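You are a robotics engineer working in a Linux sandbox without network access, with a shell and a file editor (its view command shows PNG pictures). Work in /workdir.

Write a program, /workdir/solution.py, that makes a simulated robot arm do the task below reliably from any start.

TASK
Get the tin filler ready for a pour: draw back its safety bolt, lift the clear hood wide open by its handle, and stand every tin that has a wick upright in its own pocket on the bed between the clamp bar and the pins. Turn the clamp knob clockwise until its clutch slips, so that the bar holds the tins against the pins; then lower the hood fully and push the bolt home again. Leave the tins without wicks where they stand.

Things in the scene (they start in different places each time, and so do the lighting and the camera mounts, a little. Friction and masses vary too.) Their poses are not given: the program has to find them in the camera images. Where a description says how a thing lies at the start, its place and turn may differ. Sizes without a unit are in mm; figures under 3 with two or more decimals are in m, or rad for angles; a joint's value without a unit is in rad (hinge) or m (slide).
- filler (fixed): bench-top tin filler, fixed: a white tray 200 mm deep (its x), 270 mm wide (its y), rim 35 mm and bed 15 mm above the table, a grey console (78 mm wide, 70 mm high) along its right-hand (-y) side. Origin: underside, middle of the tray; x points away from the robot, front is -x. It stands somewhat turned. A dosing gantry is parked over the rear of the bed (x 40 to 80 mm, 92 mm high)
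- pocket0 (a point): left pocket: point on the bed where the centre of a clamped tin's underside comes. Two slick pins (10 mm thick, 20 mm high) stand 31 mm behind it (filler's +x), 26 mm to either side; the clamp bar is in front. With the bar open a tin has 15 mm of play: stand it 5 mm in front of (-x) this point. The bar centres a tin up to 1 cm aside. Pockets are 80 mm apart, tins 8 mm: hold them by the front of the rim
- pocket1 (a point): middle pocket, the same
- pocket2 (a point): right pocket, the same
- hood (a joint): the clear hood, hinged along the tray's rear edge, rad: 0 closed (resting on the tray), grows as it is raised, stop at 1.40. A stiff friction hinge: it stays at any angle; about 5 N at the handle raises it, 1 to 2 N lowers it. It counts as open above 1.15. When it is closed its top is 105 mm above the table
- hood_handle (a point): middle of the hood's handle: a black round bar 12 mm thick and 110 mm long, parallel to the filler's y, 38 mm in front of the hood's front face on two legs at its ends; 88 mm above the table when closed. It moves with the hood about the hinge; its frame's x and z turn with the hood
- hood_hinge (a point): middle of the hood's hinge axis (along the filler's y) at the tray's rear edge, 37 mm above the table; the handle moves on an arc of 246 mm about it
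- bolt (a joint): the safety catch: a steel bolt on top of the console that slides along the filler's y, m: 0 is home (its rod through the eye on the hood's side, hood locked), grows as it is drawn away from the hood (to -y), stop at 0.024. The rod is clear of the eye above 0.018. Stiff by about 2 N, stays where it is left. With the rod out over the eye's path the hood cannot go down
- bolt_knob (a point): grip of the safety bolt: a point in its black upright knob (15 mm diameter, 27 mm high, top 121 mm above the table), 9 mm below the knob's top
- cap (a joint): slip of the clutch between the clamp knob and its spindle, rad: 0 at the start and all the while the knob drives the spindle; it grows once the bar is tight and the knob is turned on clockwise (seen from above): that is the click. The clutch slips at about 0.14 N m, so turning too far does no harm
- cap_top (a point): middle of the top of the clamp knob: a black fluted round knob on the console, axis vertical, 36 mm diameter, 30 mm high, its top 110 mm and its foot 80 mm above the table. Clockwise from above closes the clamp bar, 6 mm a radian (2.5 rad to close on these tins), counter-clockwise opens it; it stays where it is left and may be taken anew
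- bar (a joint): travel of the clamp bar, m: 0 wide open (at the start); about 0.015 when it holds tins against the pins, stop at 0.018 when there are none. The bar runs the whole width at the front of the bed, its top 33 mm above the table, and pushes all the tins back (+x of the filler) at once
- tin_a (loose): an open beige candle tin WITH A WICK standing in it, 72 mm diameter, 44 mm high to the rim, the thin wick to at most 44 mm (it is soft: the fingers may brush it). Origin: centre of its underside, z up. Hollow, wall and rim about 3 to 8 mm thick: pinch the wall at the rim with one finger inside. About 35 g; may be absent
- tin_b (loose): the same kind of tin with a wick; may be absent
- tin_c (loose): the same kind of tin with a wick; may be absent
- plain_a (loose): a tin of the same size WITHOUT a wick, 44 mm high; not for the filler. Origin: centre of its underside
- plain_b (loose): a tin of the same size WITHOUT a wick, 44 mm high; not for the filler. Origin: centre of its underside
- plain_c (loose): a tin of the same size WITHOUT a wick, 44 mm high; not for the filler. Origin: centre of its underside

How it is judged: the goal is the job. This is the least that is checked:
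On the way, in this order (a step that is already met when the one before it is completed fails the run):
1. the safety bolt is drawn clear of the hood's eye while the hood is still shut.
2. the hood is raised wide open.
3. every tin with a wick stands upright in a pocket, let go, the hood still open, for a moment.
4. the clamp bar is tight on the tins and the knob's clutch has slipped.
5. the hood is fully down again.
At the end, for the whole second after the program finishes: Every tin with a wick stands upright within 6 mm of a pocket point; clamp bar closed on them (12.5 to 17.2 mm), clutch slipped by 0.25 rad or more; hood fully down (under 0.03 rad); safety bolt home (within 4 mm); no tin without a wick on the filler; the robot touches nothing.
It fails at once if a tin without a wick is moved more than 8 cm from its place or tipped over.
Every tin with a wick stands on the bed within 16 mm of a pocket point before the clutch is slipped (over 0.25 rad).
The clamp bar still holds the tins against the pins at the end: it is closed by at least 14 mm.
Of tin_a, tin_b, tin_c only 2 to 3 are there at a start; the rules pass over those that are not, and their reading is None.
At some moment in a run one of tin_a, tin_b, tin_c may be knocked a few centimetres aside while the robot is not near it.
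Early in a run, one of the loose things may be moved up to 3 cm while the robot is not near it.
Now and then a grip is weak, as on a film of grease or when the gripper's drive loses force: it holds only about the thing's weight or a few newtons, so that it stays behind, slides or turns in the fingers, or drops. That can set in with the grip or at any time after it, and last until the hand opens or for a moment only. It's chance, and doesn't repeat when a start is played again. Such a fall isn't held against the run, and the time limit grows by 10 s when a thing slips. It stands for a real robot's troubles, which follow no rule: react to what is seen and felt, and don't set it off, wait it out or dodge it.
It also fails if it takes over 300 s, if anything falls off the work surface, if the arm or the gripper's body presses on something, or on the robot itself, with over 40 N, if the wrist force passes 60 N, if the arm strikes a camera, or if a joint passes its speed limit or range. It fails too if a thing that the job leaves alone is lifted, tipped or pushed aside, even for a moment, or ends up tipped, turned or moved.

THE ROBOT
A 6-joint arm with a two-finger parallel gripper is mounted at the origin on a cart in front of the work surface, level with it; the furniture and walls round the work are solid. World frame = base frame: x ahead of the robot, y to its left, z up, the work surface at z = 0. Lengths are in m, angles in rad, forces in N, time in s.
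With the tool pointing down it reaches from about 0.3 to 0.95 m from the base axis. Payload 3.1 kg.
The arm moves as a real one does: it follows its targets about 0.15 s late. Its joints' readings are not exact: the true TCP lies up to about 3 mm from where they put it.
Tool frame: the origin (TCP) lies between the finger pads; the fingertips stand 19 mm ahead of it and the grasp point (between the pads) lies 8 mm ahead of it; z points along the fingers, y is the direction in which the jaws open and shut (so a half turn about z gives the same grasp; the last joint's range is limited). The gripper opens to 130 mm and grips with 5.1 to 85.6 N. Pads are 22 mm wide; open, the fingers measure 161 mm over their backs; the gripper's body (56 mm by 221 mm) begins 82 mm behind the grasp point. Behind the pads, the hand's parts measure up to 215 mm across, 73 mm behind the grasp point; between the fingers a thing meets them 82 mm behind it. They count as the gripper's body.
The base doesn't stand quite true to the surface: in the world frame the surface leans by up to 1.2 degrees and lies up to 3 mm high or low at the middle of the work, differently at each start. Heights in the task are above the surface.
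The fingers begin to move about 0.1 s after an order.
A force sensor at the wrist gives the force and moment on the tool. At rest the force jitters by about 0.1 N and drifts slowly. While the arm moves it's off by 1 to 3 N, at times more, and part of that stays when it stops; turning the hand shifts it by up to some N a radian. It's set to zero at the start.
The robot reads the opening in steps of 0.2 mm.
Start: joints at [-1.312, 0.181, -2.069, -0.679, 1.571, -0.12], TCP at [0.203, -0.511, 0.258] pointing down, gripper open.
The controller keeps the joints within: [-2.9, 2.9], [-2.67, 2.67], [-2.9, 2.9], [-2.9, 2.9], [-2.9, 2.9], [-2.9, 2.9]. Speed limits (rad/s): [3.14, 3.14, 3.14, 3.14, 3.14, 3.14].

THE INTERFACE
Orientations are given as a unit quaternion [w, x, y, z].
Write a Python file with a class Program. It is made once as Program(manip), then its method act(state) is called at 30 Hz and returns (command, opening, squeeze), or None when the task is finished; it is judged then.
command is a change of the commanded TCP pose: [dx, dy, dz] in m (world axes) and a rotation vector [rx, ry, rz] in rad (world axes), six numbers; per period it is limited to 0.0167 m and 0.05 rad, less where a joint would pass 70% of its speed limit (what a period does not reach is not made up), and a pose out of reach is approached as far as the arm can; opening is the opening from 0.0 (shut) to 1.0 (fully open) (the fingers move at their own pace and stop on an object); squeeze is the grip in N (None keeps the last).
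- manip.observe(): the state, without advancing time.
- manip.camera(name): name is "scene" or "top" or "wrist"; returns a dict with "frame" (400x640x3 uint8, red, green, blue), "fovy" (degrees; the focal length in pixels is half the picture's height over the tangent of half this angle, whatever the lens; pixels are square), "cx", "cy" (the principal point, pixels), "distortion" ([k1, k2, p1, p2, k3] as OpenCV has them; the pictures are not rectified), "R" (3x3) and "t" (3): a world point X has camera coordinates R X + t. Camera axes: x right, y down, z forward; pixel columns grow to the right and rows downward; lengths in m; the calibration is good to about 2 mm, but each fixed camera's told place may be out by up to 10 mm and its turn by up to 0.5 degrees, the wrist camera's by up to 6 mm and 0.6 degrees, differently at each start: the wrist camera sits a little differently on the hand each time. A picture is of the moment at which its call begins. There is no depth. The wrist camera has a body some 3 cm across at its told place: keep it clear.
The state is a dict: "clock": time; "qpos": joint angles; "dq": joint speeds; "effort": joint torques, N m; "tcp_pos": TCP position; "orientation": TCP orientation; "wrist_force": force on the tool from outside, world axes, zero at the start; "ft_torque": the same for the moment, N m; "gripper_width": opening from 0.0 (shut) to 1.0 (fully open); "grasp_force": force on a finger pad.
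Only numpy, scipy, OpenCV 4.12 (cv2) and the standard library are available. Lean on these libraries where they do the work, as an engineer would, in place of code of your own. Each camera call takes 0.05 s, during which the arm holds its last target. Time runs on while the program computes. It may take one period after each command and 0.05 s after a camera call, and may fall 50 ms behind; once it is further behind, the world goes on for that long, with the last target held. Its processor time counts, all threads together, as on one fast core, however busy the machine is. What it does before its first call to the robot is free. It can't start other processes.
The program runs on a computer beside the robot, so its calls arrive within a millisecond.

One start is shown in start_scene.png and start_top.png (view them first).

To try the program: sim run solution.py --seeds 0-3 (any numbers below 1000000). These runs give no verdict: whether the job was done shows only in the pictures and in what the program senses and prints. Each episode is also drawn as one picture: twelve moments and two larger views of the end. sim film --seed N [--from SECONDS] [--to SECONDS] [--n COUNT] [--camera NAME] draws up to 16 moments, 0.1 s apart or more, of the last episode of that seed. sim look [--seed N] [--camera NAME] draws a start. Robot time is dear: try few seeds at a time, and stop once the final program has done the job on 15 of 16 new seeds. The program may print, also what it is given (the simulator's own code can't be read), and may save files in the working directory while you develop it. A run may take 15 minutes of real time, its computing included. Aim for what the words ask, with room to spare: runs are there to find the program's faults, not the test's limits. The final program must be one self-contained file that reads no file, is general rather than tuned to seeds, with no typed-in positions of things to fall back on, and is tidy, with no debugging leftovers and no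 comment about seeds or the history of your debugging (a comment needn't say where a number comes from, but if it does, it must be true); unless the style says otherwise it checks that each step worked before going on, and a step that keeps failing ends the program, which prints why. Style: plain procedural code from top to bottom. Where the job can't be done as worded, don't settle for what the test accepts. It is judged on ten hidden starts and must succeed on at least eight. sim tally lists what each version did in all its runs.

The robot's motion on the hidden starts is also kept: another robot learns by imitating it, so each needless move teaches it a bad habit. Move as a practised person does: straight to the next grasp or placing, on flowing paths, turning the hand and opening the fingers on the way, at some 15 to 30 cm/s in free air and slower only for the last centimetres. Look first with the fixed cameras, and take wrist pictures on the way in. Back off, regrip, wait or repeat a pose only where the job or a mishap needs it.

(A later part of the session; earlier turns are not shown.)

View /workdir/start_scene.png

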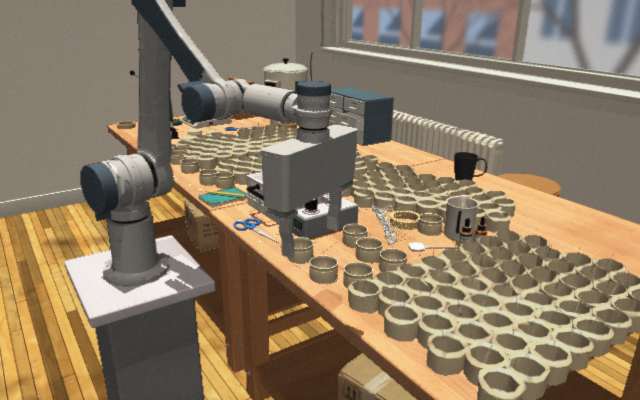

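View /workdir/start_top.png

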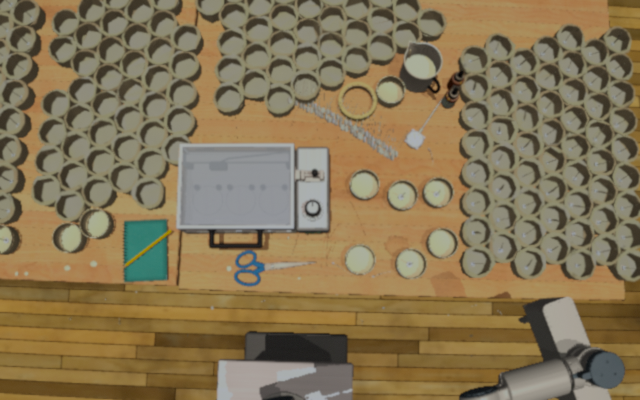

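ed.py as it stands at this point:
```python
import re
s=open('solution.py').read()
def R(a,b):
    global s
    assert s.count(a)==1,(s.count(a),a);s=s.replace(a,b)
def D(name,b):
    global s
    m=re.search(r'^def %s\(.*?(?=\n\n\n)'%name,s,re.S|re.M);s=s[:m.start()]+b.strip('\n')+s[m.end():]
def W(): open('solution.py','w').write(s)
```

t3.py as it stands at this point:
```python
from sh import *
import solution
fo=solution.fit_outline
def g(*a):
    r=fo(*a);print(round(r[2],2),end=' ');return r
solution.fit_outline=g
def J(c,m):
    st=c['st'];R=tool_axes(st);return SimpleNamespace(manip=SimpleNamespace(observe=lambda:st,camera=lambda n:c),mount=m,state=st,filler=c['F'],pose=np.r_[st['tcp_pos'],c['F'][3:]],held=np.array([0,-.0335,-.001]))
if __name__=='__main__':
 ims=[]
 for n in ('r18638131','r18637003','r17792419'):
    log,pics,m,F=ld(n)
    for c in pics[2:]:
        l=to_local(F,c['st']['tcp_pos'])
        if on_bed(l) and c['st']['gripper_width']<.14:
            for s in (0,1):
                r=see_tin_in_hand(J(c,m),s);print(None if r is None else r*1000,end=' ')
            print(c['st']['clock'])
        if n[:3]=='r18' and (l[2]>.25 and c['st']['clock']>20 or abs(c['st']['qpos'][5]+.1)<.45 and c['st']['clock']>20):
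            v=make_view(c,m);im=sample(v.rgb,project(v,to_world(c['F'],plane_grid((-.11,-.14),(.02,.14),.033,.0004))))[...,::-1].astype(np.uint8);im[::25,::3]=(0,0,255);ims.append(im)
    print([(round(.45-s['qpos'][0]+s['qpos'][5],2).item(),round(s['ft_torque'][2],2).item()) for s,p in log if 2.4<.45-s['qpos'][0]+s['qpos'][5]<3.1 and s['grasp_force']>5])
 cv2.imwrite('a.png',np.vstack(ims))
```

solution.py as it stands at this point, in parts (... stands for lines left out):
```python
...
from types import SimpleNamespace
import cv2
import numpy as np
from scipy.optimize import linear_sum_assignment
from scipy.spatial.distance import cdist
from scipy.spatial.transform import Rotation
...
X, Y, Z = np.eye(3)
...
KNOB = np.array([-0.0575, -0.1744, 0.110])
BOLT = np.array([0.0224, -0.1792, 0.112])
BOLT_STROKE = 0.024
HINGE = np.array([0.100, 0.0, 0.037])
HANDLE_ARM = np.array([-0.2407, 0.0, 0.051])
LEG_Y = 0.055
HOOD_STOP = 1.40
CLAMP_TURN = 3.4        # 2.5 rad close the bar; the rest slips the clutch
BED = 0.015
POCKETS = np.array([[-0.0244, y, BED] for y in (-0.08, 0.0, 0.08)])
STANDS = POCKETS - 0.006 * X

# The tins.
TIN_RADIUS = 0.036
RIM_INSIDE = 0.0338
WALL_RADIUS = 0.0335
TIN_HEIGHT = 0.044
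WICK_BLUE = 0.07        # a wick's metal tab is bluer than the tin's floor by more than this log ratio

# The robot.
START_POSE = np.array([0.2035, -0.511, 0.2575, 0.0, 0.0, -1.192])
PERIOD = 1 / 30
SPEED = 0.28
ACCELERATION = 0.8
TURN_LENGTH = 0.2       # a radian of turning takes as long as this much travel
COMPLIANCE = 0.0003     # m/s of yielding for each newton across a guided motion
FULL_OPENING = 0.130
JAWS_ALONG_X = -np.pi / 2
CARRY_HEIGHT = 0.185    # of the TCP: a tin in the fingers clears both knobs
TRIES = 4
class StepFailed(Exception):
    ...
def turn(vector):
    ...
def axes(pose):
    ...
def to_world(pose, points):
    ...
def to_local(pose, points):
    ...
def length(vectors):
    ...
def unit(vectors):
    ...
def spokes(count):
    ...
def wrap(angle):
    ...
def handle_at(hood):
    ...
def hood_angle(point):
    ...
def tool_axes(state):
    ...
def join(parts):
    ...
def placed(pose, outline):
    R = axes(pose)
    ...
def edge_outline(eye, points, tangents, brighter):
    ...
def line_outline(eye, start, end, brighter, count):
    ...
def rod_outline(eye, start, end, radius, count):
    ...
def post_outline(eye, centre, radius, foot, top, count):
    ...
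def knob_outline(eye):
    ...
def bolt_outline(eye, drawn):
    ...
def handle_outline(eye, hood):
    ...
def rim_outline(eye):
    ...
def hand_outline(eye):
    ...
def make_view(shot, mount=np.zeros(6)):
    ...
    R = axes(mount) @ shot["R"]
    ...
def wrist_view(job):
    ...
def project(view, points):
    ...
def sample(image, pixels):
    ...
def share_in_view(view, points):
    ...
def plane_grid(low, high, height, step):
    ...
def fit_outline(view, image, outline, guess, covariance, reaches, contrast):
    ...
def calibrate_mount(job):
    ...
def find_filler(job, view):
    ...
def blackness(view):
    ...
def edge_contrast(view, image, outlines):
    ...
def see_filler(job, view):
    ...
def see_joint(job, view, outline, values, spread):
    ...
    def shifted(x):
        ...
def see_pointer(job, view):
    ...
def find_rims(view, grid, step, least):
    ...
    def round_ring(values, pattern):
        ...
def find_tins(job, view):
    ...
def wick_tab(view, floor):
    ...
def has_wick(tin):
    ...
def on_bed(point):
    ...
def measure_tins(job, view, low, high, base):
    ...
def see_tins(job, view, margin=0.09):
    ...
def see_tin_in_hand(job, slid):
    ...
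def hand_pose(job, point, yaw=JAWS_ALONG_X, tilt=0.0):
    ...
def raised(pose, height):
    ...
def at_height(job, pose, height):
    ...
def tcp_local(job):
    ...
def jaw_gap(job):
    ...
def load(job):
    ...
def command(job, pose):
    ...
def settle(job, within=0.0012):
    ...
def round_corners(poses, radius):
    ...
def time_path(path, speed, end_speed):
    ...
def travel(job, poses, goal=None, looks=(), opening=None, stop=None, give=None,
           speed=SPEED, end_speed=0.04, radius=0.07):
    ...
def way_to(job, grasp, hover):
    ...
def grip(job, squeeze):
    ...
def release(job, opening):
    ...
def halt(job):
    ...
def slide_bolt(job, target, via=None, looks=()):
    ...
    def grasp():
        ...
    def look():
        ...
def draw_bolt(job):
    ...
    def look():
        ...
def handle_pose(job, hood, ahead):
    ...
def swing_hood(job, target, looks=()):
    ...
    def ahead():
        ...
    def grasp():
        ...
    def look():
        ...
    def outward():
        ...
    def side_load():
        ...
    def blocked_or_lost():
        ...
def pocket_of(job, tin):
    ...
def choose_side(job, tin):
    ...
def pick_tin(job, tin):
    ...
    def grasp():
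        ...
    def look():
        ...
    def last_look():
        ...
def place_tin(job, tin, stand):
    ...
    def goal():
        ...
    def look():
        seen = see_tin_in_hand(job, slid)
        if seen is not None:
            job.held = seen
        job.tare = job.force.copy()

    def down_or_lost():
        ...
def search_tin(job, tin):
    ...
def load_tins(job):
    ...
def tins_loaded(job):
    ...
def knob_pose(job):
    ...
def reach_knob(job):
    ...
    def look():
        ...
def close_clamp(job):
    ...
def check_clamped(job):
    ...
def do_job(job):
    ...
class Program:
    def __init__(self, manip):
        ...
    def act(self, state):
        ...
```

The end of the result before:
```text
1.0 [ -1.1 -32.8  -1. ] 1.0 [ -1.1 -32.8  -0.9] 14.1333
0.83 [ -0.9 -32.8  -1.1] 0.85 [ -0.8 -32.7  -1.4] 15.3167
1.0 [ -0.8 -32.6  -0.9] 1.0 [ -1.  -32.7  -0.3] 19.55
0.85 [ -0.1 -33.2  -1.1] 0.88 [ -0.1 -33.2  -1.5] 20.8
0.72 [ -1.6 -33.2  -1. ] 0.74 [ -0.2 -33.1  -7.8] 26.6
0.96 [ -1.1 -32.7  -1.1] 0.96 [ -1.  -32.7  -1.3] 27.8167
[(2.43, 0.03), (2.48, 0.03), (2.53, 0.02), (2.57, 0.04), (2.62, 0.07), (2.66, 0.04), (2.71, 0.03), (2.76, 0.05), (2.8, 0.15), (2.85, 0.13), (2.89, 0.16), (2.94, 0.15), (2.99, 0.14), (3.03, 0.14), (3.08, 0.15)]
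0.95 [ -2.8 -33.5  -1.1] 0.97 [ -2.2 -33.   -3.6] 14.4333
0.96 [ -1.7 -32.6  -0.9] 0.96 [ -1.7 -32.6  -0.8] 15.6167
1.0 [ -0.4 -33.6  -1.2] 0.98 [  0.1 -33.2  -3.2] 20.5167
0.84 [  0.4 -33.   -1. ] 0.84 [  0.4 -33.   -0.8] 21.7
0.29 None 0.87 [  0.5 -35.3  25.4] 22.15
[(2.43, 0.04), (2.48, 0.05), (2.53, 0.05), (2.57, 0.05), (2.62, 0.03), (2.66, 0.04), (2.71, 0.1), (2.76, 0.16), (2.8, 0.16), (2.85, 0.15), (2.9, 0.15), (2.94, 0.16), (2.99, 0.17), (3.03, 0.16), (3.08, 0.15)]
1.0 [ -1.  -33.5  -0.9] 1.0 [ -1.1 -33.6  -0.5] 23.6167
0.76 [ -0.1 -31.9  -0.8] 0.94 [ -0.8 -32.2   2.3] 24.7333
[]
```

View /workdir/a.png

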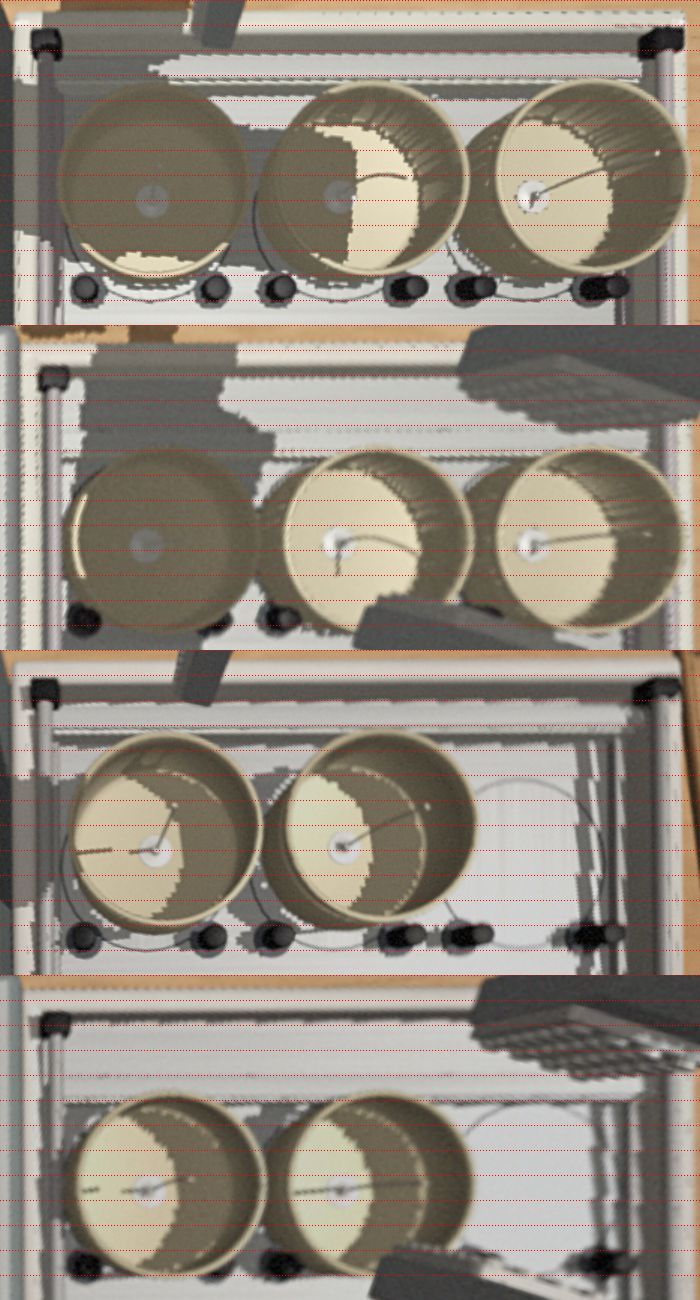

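```bash
cd /workdir; python3 - <<'E'
from ed import *
R("WALL_RADIUS = 0.0335","WALL_RADIUS = 0.033")
R("            job.held = seen\n","            job.held = np.r_[seen[:2], max(seen[2], job.held[2])]\n")
W()
t=open('tail.py').read()
t=t.replace("            open(f'/w","""            print('  onset',[round(float(.45-a['qpos'][0]+a['qpos'][5]),2) for a,_ in s.log if .26<a['gripper_width']<.29 and a['grasp_force']>5 and a['ft_torque'][2]>.11 and a['qpos'][5]>.8][:1],'weak',sorted({(int(a['clock']),int(a['gripper_width']*130)) for (a,_),(b,_) in zip(s.log,s.log[1:]) if .01<a['grasp_force']<7 and .01<b['grasp_force']<7}),'plain',*[to_local(j.filler,t.rim)[:2]*1000 for t in j.tins if not has_wick(t)])
            open(f'/w""")
open('tail.py','w').write(t)
E
./go 4-11 | grep -v drawn
```

```text
seed 4: ran (48.85 s)
  peaks : {'wrist_N': 18.79, 'joint_speed': 0.68}
    r19002278 bolt 0.5 hood 0.000 grips 9 cut 1 | [-23.1  79.8  59. ]0.13 -0.01 -0.01 [-22.6   1.   58.8]0.09 [-23.3 -78.3  57.7]0.13 -0.01
      onset [2.85] weak [(24, 4), (25, 4)] plain [-106.9 -291.2] [ -94.4 -397.3] [  69.5 -446.9]
seed 5: ran (41.62 s, 0.05 s of it while the program computed)
  peaks : {'wrist_N': 17.03, 'joint_speed': 0.67}
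    r18981140 bolt 2.3 hood 0.000 grips 8 cut 1 | [-23.7 -78.4  56.7]0.11 -0.01 [-23.3   2.1  58.6]0.08 -0.01 -0.04
      onset [2.8] weak [(13, 5)] plain [ -81.7 -432.1] [   7.3 -392.3] [  20.3 -465.6]
seed 6: ran (34.13 s)
  peaks : {'wrist_N': 12.02, 'joint_speed': 0.67}
    r18942124 bolt 0.4 hood 0.000 grips 6 cut 0 | [-23.1 -79.   57.9]0.07 -0.02 0.04 -0.01 -0.00
      onset [2.89] weak [] plain [ -91.2 -281.8] [   7.7 -368.7] [   8.6 -281. ] [  -3.9 -449. ]
seed 7: ran (57.28 s, 0.08 s of it while the program computed)
  peaks : {'wrist_N': 21.16, 'joint_speed': 0.66}
    r19041427 bolt 2.1 hood 0.000 grips 10 cut 3 | -0.00 [-24.4  82.7  57.9]0.16 -0.01 0.00 [-24.4 -78.4  57.7]0.16 [-24.1   2.6  57.6]0.18
      onset [2.76] weak [(13, 4)] plain [-134.4 -275.2] [-101.7 -359.9] [  13.7 -392. ]
seed 8: ran (41.75 s)
  peaks : {'wrist_N': 14.32, 'joint_speed': 0.67}
    r19091704 bolt 0.0 hood 0.000 grips 7 cut 1 | -0.01 [-24.1   2.1  58.2]0.11 -0.00 [-24.4 -77.4  56.9]0.11 -0.01
      onset [2.71] weak [] plain [-198.5 -394.3] [ -88.8 -339.3] [  24.5 -297.2]
seed 9: ran (39.85 s)
  peaks : {'wrist_N': 11.92, 'joint_speed': 0.68}
    r19127277 bolt 0.0 hood 0.000 grips 7 cut 0 | [-24.3   1.8  58.3]0.15 -0.00 -0.00 [-24.2 -77.8  57.7]0.12 -0.01
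      onset [2.76] weak [] plain [-147.9 -259.6] [ -42.8 -357.2] [ -24.4 -444.5]
seed 10: ran (42.55 s)
  peaks : {'wrist_N': 12.08, 'joint_speed': 0.67}
    r19111198 bolt 0.3 hood 0.000 grips 8 cut 0 | -0.00 0.00 [-23.5 -79.1  56.5]0.18 -0.00 [-23.9   1.6  57.1]0.19
      onset [2.8] weak [] plain [-109.5 -431.4] [-119.6 -291.9] [  16.3 -269.6]
seed 11: ran (39.55 s)
  peaks : {'wrist_N': 12.29, 'joint_speed': 0.63}
    r19156659 bolt 0.0 hood 0.000 grips 7 cut 0 | -0.03 -0.02 -0.02 [-24.  -78.3  58.1]0.18 [-24.1   1.4  59.1]0.16
      onset [2.8] weak [] plain [-125.  -295.8] [ -61.2 -385.8] [  64.4 -458.9]
8 run
```

```bash
cd /workdir; for r in r19002278 r18981140 r19041427 r19091704 r19111198; do echo == $r; grep 'False\|see_joint\|in_hand\|< grip\|search\|< place' d/$r.txt | cut -c1-110; done
cat > t4.py <<'E'
from t3 import *
solution.fit_outline=fo
T=[]
wt=solution.wick_tab
def w2(view,floor):
    r=wt(view,floor)
    if r is not None: T.append((n,floor,r,sample(view.rgb,project(view,floor+plane_grid((-.024,-.024),(.0245,.0245),0,.001)))))
    return r
solution.wick_tab=w2
for f in sorted(glob.glob('d/r*.pkl'),key=os.path.getmtime)[1:]:
    n=f[2:-4];log,pics,m,F=ld(n)
    print(n,[(round(s['clock'],1),int(abs(s['dq']).argmax())) for s,p in log if abs(s['dq']).max()>1.95][::3])
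    for c in pics[2:]:
        if c['st']['clock']<2.3 or 10<c['st']['clock']<12.5: j=J(c,m);measure_tins(j,wrist_view(j),(-.25,-.51),(.16,-.21),0.)
pickle.dump(T,open('d/tabs.pk','wb'))
rows=[]
for n in dict.fromkeys(t[0] for t in T):
    L=sorted([t for t in T if t[0]==n],key=lambda t:t[2]);k=int(np.searchsorted([t[2] for t in L],.02));L=L[max(k-6,0):k+7];ims=[]
    for t in L:
        im=cv2.resize(t[3][...,::-1].astype(np.uint8),None,fx=3,fy=3);cv2.putText(im,'%.2f'%t[2],(2,14),0,.5,(0,0,255));ims.append(im)
    rows.append(np.hstack(ims+[ims[0]*0]*(13-len(ims))))
cv2.imwrite('a.png',np.vstack(rows[-11:]))
E
python3 t4.py
```

View /workdir/a.png

```text
== r19002278
3.50 < grip 0.014477680625862863 tcp [  22.3 -180.2  119.1] F [ 3.5  0.1 -4.9]
4.47  fit see_joint [24.2  0.2 -0.  -0.1] 1.0
6.80 < grip 0.011626016260162603 tcp [-140.7    0.4   90.6] F [-2.4  0.7  2.6]
9.83  fit see_joint [1390.6   -0.2   -1.4   -1.2] 1.0
13.03 < grip 0.005264611136677404 tcp [ -14.1 -371.9   44. ] F [-0.3  0.7  1.4]
14.87  fit see_tin_in_hand [-27.3 -95.1 178.9] 0.95
16.05  fit see_tin_in_hand [-30.6 -80.5  59.2] 0.85
16.05 < place_tin None tcp [-62.8 -81.2  58.3] F [-0.2  0.6  0.2]
18.42 < grip 0.005045252339315846 tcp [ -33.3 -280.4   42.8] F [-0.4  0.2  1.1]
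20.18  fit see_tin_in_hand [-30.  -16.9 178.6] 0.89
21.37  fit see_tin_in_hand [-30.6  -1.   59.2] 0.98
21.37 < place_tin None tcp [-62.7  -1.8  58.3] F [-0.3  0.7  0.3]
24.70 < grip 0.004167817149869613 tcp [-182.8 -455.3   43.6] F [-0.2  1.1  1.4]
25.50 < travel False tcp [-183.9 -454.3  122.4] F [-0.2  0.6  0.2]
25.93 < place_tin None tcp [-183.6 -455.5  123.7] F [-0.   0.6  0.3]
27.18 < grip 0.004167817149869613 tcp [-185.1 -452.5   44. ] F [-0.2  0.9  1.4]
29.92  fit see_tin_in_hand [-36.2  63.9 177.2] 0.92
31.10  fit see_tin_in_hand [-31.2  79.9  59.1] 0.98
31.10 < place_tin None tcp [-63.9  79.2  58.3] F [-0.2  0.6  0.1]
34.17 < grip 0.03553612517257248 tcp [ -57.7 -174.7  107.5] F [-1.  -0.3  4.4]
40.20 < grip 0.011626016260162603 tcp [109.3  -1.  287.1] F [ 2.6  0.9 -4.4]
43.20  fit see_joint [-12.8   2.7   1.9  -0.7] 1.0
45.60 < grip 0.014477680625862863 tcp [  22.2 -203.1  120. ] F [10.6 -0.1 -7.3]
46.63  fit see_joint [ 0.5  0.6 -0.1  0.1] 0.96
== r18981140
3.53 < grip 0.014477680625862863 tcp [  22.6 -178.7  119.4] F [ 1.7 -0.  -1. ]
4.53  fit see_joint [24.4  0.1 -0.  -0.1] 0.96
6.87 < grip 0.011626016260162603 tcp [-140.5   -0.1   90.5] F [-0.9 -0.5  1.4]
9.90  fit see_joint [1379.7   -0.2   -2.3   -1.2] 1.0
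13.20 < grip 0.005045252339315846 tcp [-163.  -302.3   41.6] F [ 0.7 -0.3  0.6]
14.00 < travel False tcp [-165.  -301.5  121.3] F [ 0.6 -0.1  0.7]
14.40 < place_tin None tcp [-164.2 -302.2  122.5] F [ 0.7 -0.2  0.2]
15.68 < grip 0.004825893541954288 tcp [-165.7 -301.2   41.9] F [ 0.5 -0.4  1.1]
17.32  fit see_tin_in_hand [-41.1 -96.6 177.6] 0.89
18.50  fit see_tin_in_hand [-29.9 -79.7  59.3] 0.76
18.50 < place_tin None tcp [-62.7 -81.3  58.2] F [ 0.7 -0.1  0.3]
20.87 < grip 0.005045252339315846 tcp [ -83.2 -282.5   41.7] F [ 0.2 -0.4  1.6]
22.67  fit see_tin_in_hand [-32.9 -17.9 177. ] 0.95
23.85  fit see_tin_in_hand [-30.6  -0.3  59.4] 0.93
23.85 < place_tin None tcp [-63.4  -1.9  58.3] F [ 0.6 -0.4  0. ]
26.88 < grip 0.03553612517257248 tcp [ -57.3 -174.4  107.5] F [-0.4 -2.1  0.6]
32.98 < grip 0.011626016260162603 tcp [108.   -1.4 287.6] F [ 4.5 -0.9 -3.4]
35.95  fit see_joint [-9.1  2.2  2.1 -0.5] 1.0
38.32 < grip 0.014477680625862863 tcp [  22.5 -203.2  119.5] F [ 5.5 -1.2 -4.7]
39.35  fit see_joint [ 2.3  0.3 -0.   0. ] 0.96
== r19041427
3.57 < grip 0.014477680625862863 tcp [  22.7 -178.8  119.5] F [ 2.2 -0.3 -1.9]
4.57  fit see_joint [24.3  0.  -0.   0.1] 1.0
6.90 < grip 0.011626016260162603 tcp [-140.6   -0.1   90.5] F [-2.1 -1.   2.4]
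9.90  fit see_joint [1371.2   -0.3   -3.1   -1. ] 1.0
12.90 < grip 0.00438717594723117 tcp [ -13.5 -294.1   43.5] F [ 0.2 -0.1  1. ]
13.70 < travel False tcp [ -15.3 -293.8  121.2] F [ 0.  -0.6  0.2]
14.07 < place_tin None tcp [ -14.5 -294.1  122.6] F [ 0.1 -0.5 -0.1]
15.32 < grip 0.004167817149869613 tcp [ -19.  -294.    43.6] F [ 0.  -0.3  1. ]
16.88  fit see_tin_in_hand [-25.6 -95.5 178.3] 1.0
18.07  fit see_tin_in_hand [-29.7 -79.7  59.4] 0.74
18.07 < place_tin None tcp [-63.8 -82.6  58.3] F [ 0.1 -0.5  0.4]
20.25 < travel False tcp [  28.9 -453.6  134.9] F [1.1 0.2 1.8]
20.25 < pick_tin False tcp [  28.9 -453.6  134.9] F [1.1 0.2 1.8]
21.47 < grip 0.005264611136677404 tcp [  40.4 -478.2   43. ] F [-0.2 -0.4  1.1]
24.00  fit see_tin_in_hand [-25.1 -18.4 179.8] 0.8
25.32  fit see_tin_in_hand [-29.6  -0.   59.5] 0.88
25.32 < place_tin None tcp [-63.3  -1.   58.3] F [-0.  -0.6  0.6]
28.75 < grip 0.004606534744592729 tcp [-132.3 -492.6   41.2] F [ 0.  -0.3  0.7]
31.58  fit see_tin_in_hand [-33.2  58.5 178.1] 0.92
32.90  fit see_tin_in_hand [-28.7  80.1  60.1] 0.94
32.90 < place_tin None tcp [-63.1  79.8  58.8] F [-0.1 -0.5  0.5]
35.13 < travel False tcp [ -56.2 -161.7  155.2] F [-0.9  0.3  1.4]
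38.07 < grip 0.005045252339315846 tcp [-70.6  -8.8  58. ] F [-0.3 -0.6  1.7]
38.07  fit see_tin_in_hand [-37.3  -8.1  59. ] 0.68
39.52  fit see_tin_in_hand [-30.5   0.2  59.3] 0.94
39.52 < place_tin None tcp [-63.6  -0.6  58.3] F [ 0.1 -0.6  0. ]
42.55 < grip 0.03553612517257248 tcp [ -57.4 -174.3  107.4] F [-1.8 -0.1  0.8]
48.62 < grip 0.011626016260162603 tcp [106.3  -1.1 287.1] F [ 2.4 -1.2 -6.1]
51.58  fit see_joint [ 3.4  2.6  2.1 -0.7] 1.0
53.95 < grip 0.014477680625862863 tcp [  22.6 -202.6  119.4] F [ 1.4 -0.7 -1.2]
54.98  fit see_joint [ 2.1  0.5 -0.  -0.1] 0.96
== r19091704
3.57 < grip 0.014477680625862863 tcp [  22.6 -179.7  119.4] F [ 0.9  0.6 -1.4]
4.53  fit see_joint [24.  0. -0.  0.] 0.96
6.87 < grip 0.011626016260162603 tcp [-140.6    0.    90.5] F [-2.1  0.2  2. ]
9.90  fit see_joint [1383.    -0.    -0.8   -1.4] 1.0
13.33 < grip 0.005264611136677404 tcp [ -69.4 -443.    42.3] F [-0.5  0.9  1.1]
15.40  fit see_tin_in_hand [-29.4 -94.7 179.9] 1.0
16.62  fit see_tin_in_hand [-31.2 -80.6  59.3] 0.79
16.62 < place_tin None tcp [-63.6 -81.7  58.3] F [-0.5  0.8  0.2]
18.83 < travel False tcp [-164.2 -456.4  128.5] F [-0.5 -1.   1.7]
18.83 < pick_tin False tcp [-164.2 -456.4  128.5] F [-0.5 -1.   1.7]
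20.55 < grip 0.005264611136677404 tcp [-150.6 -427.    43.4] F [ 0.7 -0.1  1.1]
22.88  fit see_tin_in_hand [-36.2 -13.8 177.4] 1.0
24.07  fit see_tin_in_hand [-30.8  -0.1  59.2] 0.92
24.07 < place_tin None tcp [-63.1  -1.2  58.3] F [-0.5  0.5  0.2]
27.03 < grip 0.03553612517257248 tcp [ -57.5 -174.1  107.5] F [1.2 1.2 2.8]
33.13 < grip 0.011626016260162603 tcp [108.7  -0.3 287.6] F [ 1.9  1.1 -0.3]
36.10  fit see_joint [-6.3  1.9  2.7 -0.6] 1.0
38.47 < grip 0.014477680625862863 tcp [  22.4 -203.3  119.5] F [ 3.1  0.2 -3.4]
39.53  fit see_joint [-0.3  0.1  0.  -0. ] 0.93
== r19111198
3.43 < grip 0.014477680625862863 tcp [  22.4 -179.6  119.4] F [-0.3  0.3  0.8]
4.37  fit see_joint [24.2 -0.1  0.  -0. ] 1.0
6.70 < grip 0.011626016260162603 tcp [-140.7    0.3   90.5] F [-2.2  0.1  2.5]
9.73  fit see_joint [1390.    -0.2   -1.2   -1.3] 1.0
13.00 < grip 0.00438717594723117 tcp [ -53.1 -370.    42.2] F [0.1 0.3 1.1]
14.80  fit see_tin_in_hand [-28.3 -96.2 179.7] 1.0
16.12  fit see_tin_in_hand [-31.1 -79.7  59.3] 0.8
16.12 < place_tin None tcp [-64.1 -79.9  58.2] F [0.1 0.1 0. ]
18.98 < grip 0.004825893541954288 tcp [  53.8 -403.1   42.3] F [-0.1  0.2  0.5]
21.25  fit see_tin_in_hand [-23.8 -13.1 180.1] 0.79
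22.50  fit see_tin_in_hand [-31.4  -0.2  59.3] 0.92
22.50 < place_tin None tcp [-64.1  -2.   58.3] F [ 0.2  0.2 -0.1]
25.57 < grip 0.03553612517257248 tcp [ -57.6 -174.7  107.4] F [-2.1 -1.5  3.5]
31.63 < grip 0.011626016260162603 tcp [110.7  -1.2 287.6] F [ 1.3  0.1 -1.7]
34.63  fit see_joint [-10.8   2.    1.9  -0.4] 1.0
37.00 < grip 0.014477680625862863 tcp [  22.5 -201.8  119.4] F [ 2.6 -0.2 -2.5]
38.00  fit see_joint [ 4.7  0.3 -0.  -0. ] 0.96
39.53 < grip 0.014477680625862863 tcp [  22.4 -184.3  119.5] F [ 4.1 -0.7 -4.1]
40.33  fit see_joint [ 0.3  0.2 -0.   0. ] 0.96
r18414266 []
r18415277 []
r18415507 []
r18424134 []
r18637003 [(29.9, 2)]
r18638131 []
r18942124 [(24.5, 2), (24.6, 2)]
r18981140 [(32.0, 2), (32.1, 2)]
r19002278 [(39.2, 2), (39.3, 2), (39.4, 2)]
r19041427 [(47.6, 2), (47.8, 2)]
r19091704 [(32.2, 2), (32.3, 2)]
r19111198 [(30.7, 2), (30.8, 2)]
r19127277 [(30.2, 2), (30.3, 2), (30.4, 2)]
r19156659 [(30.0, 2)]
```

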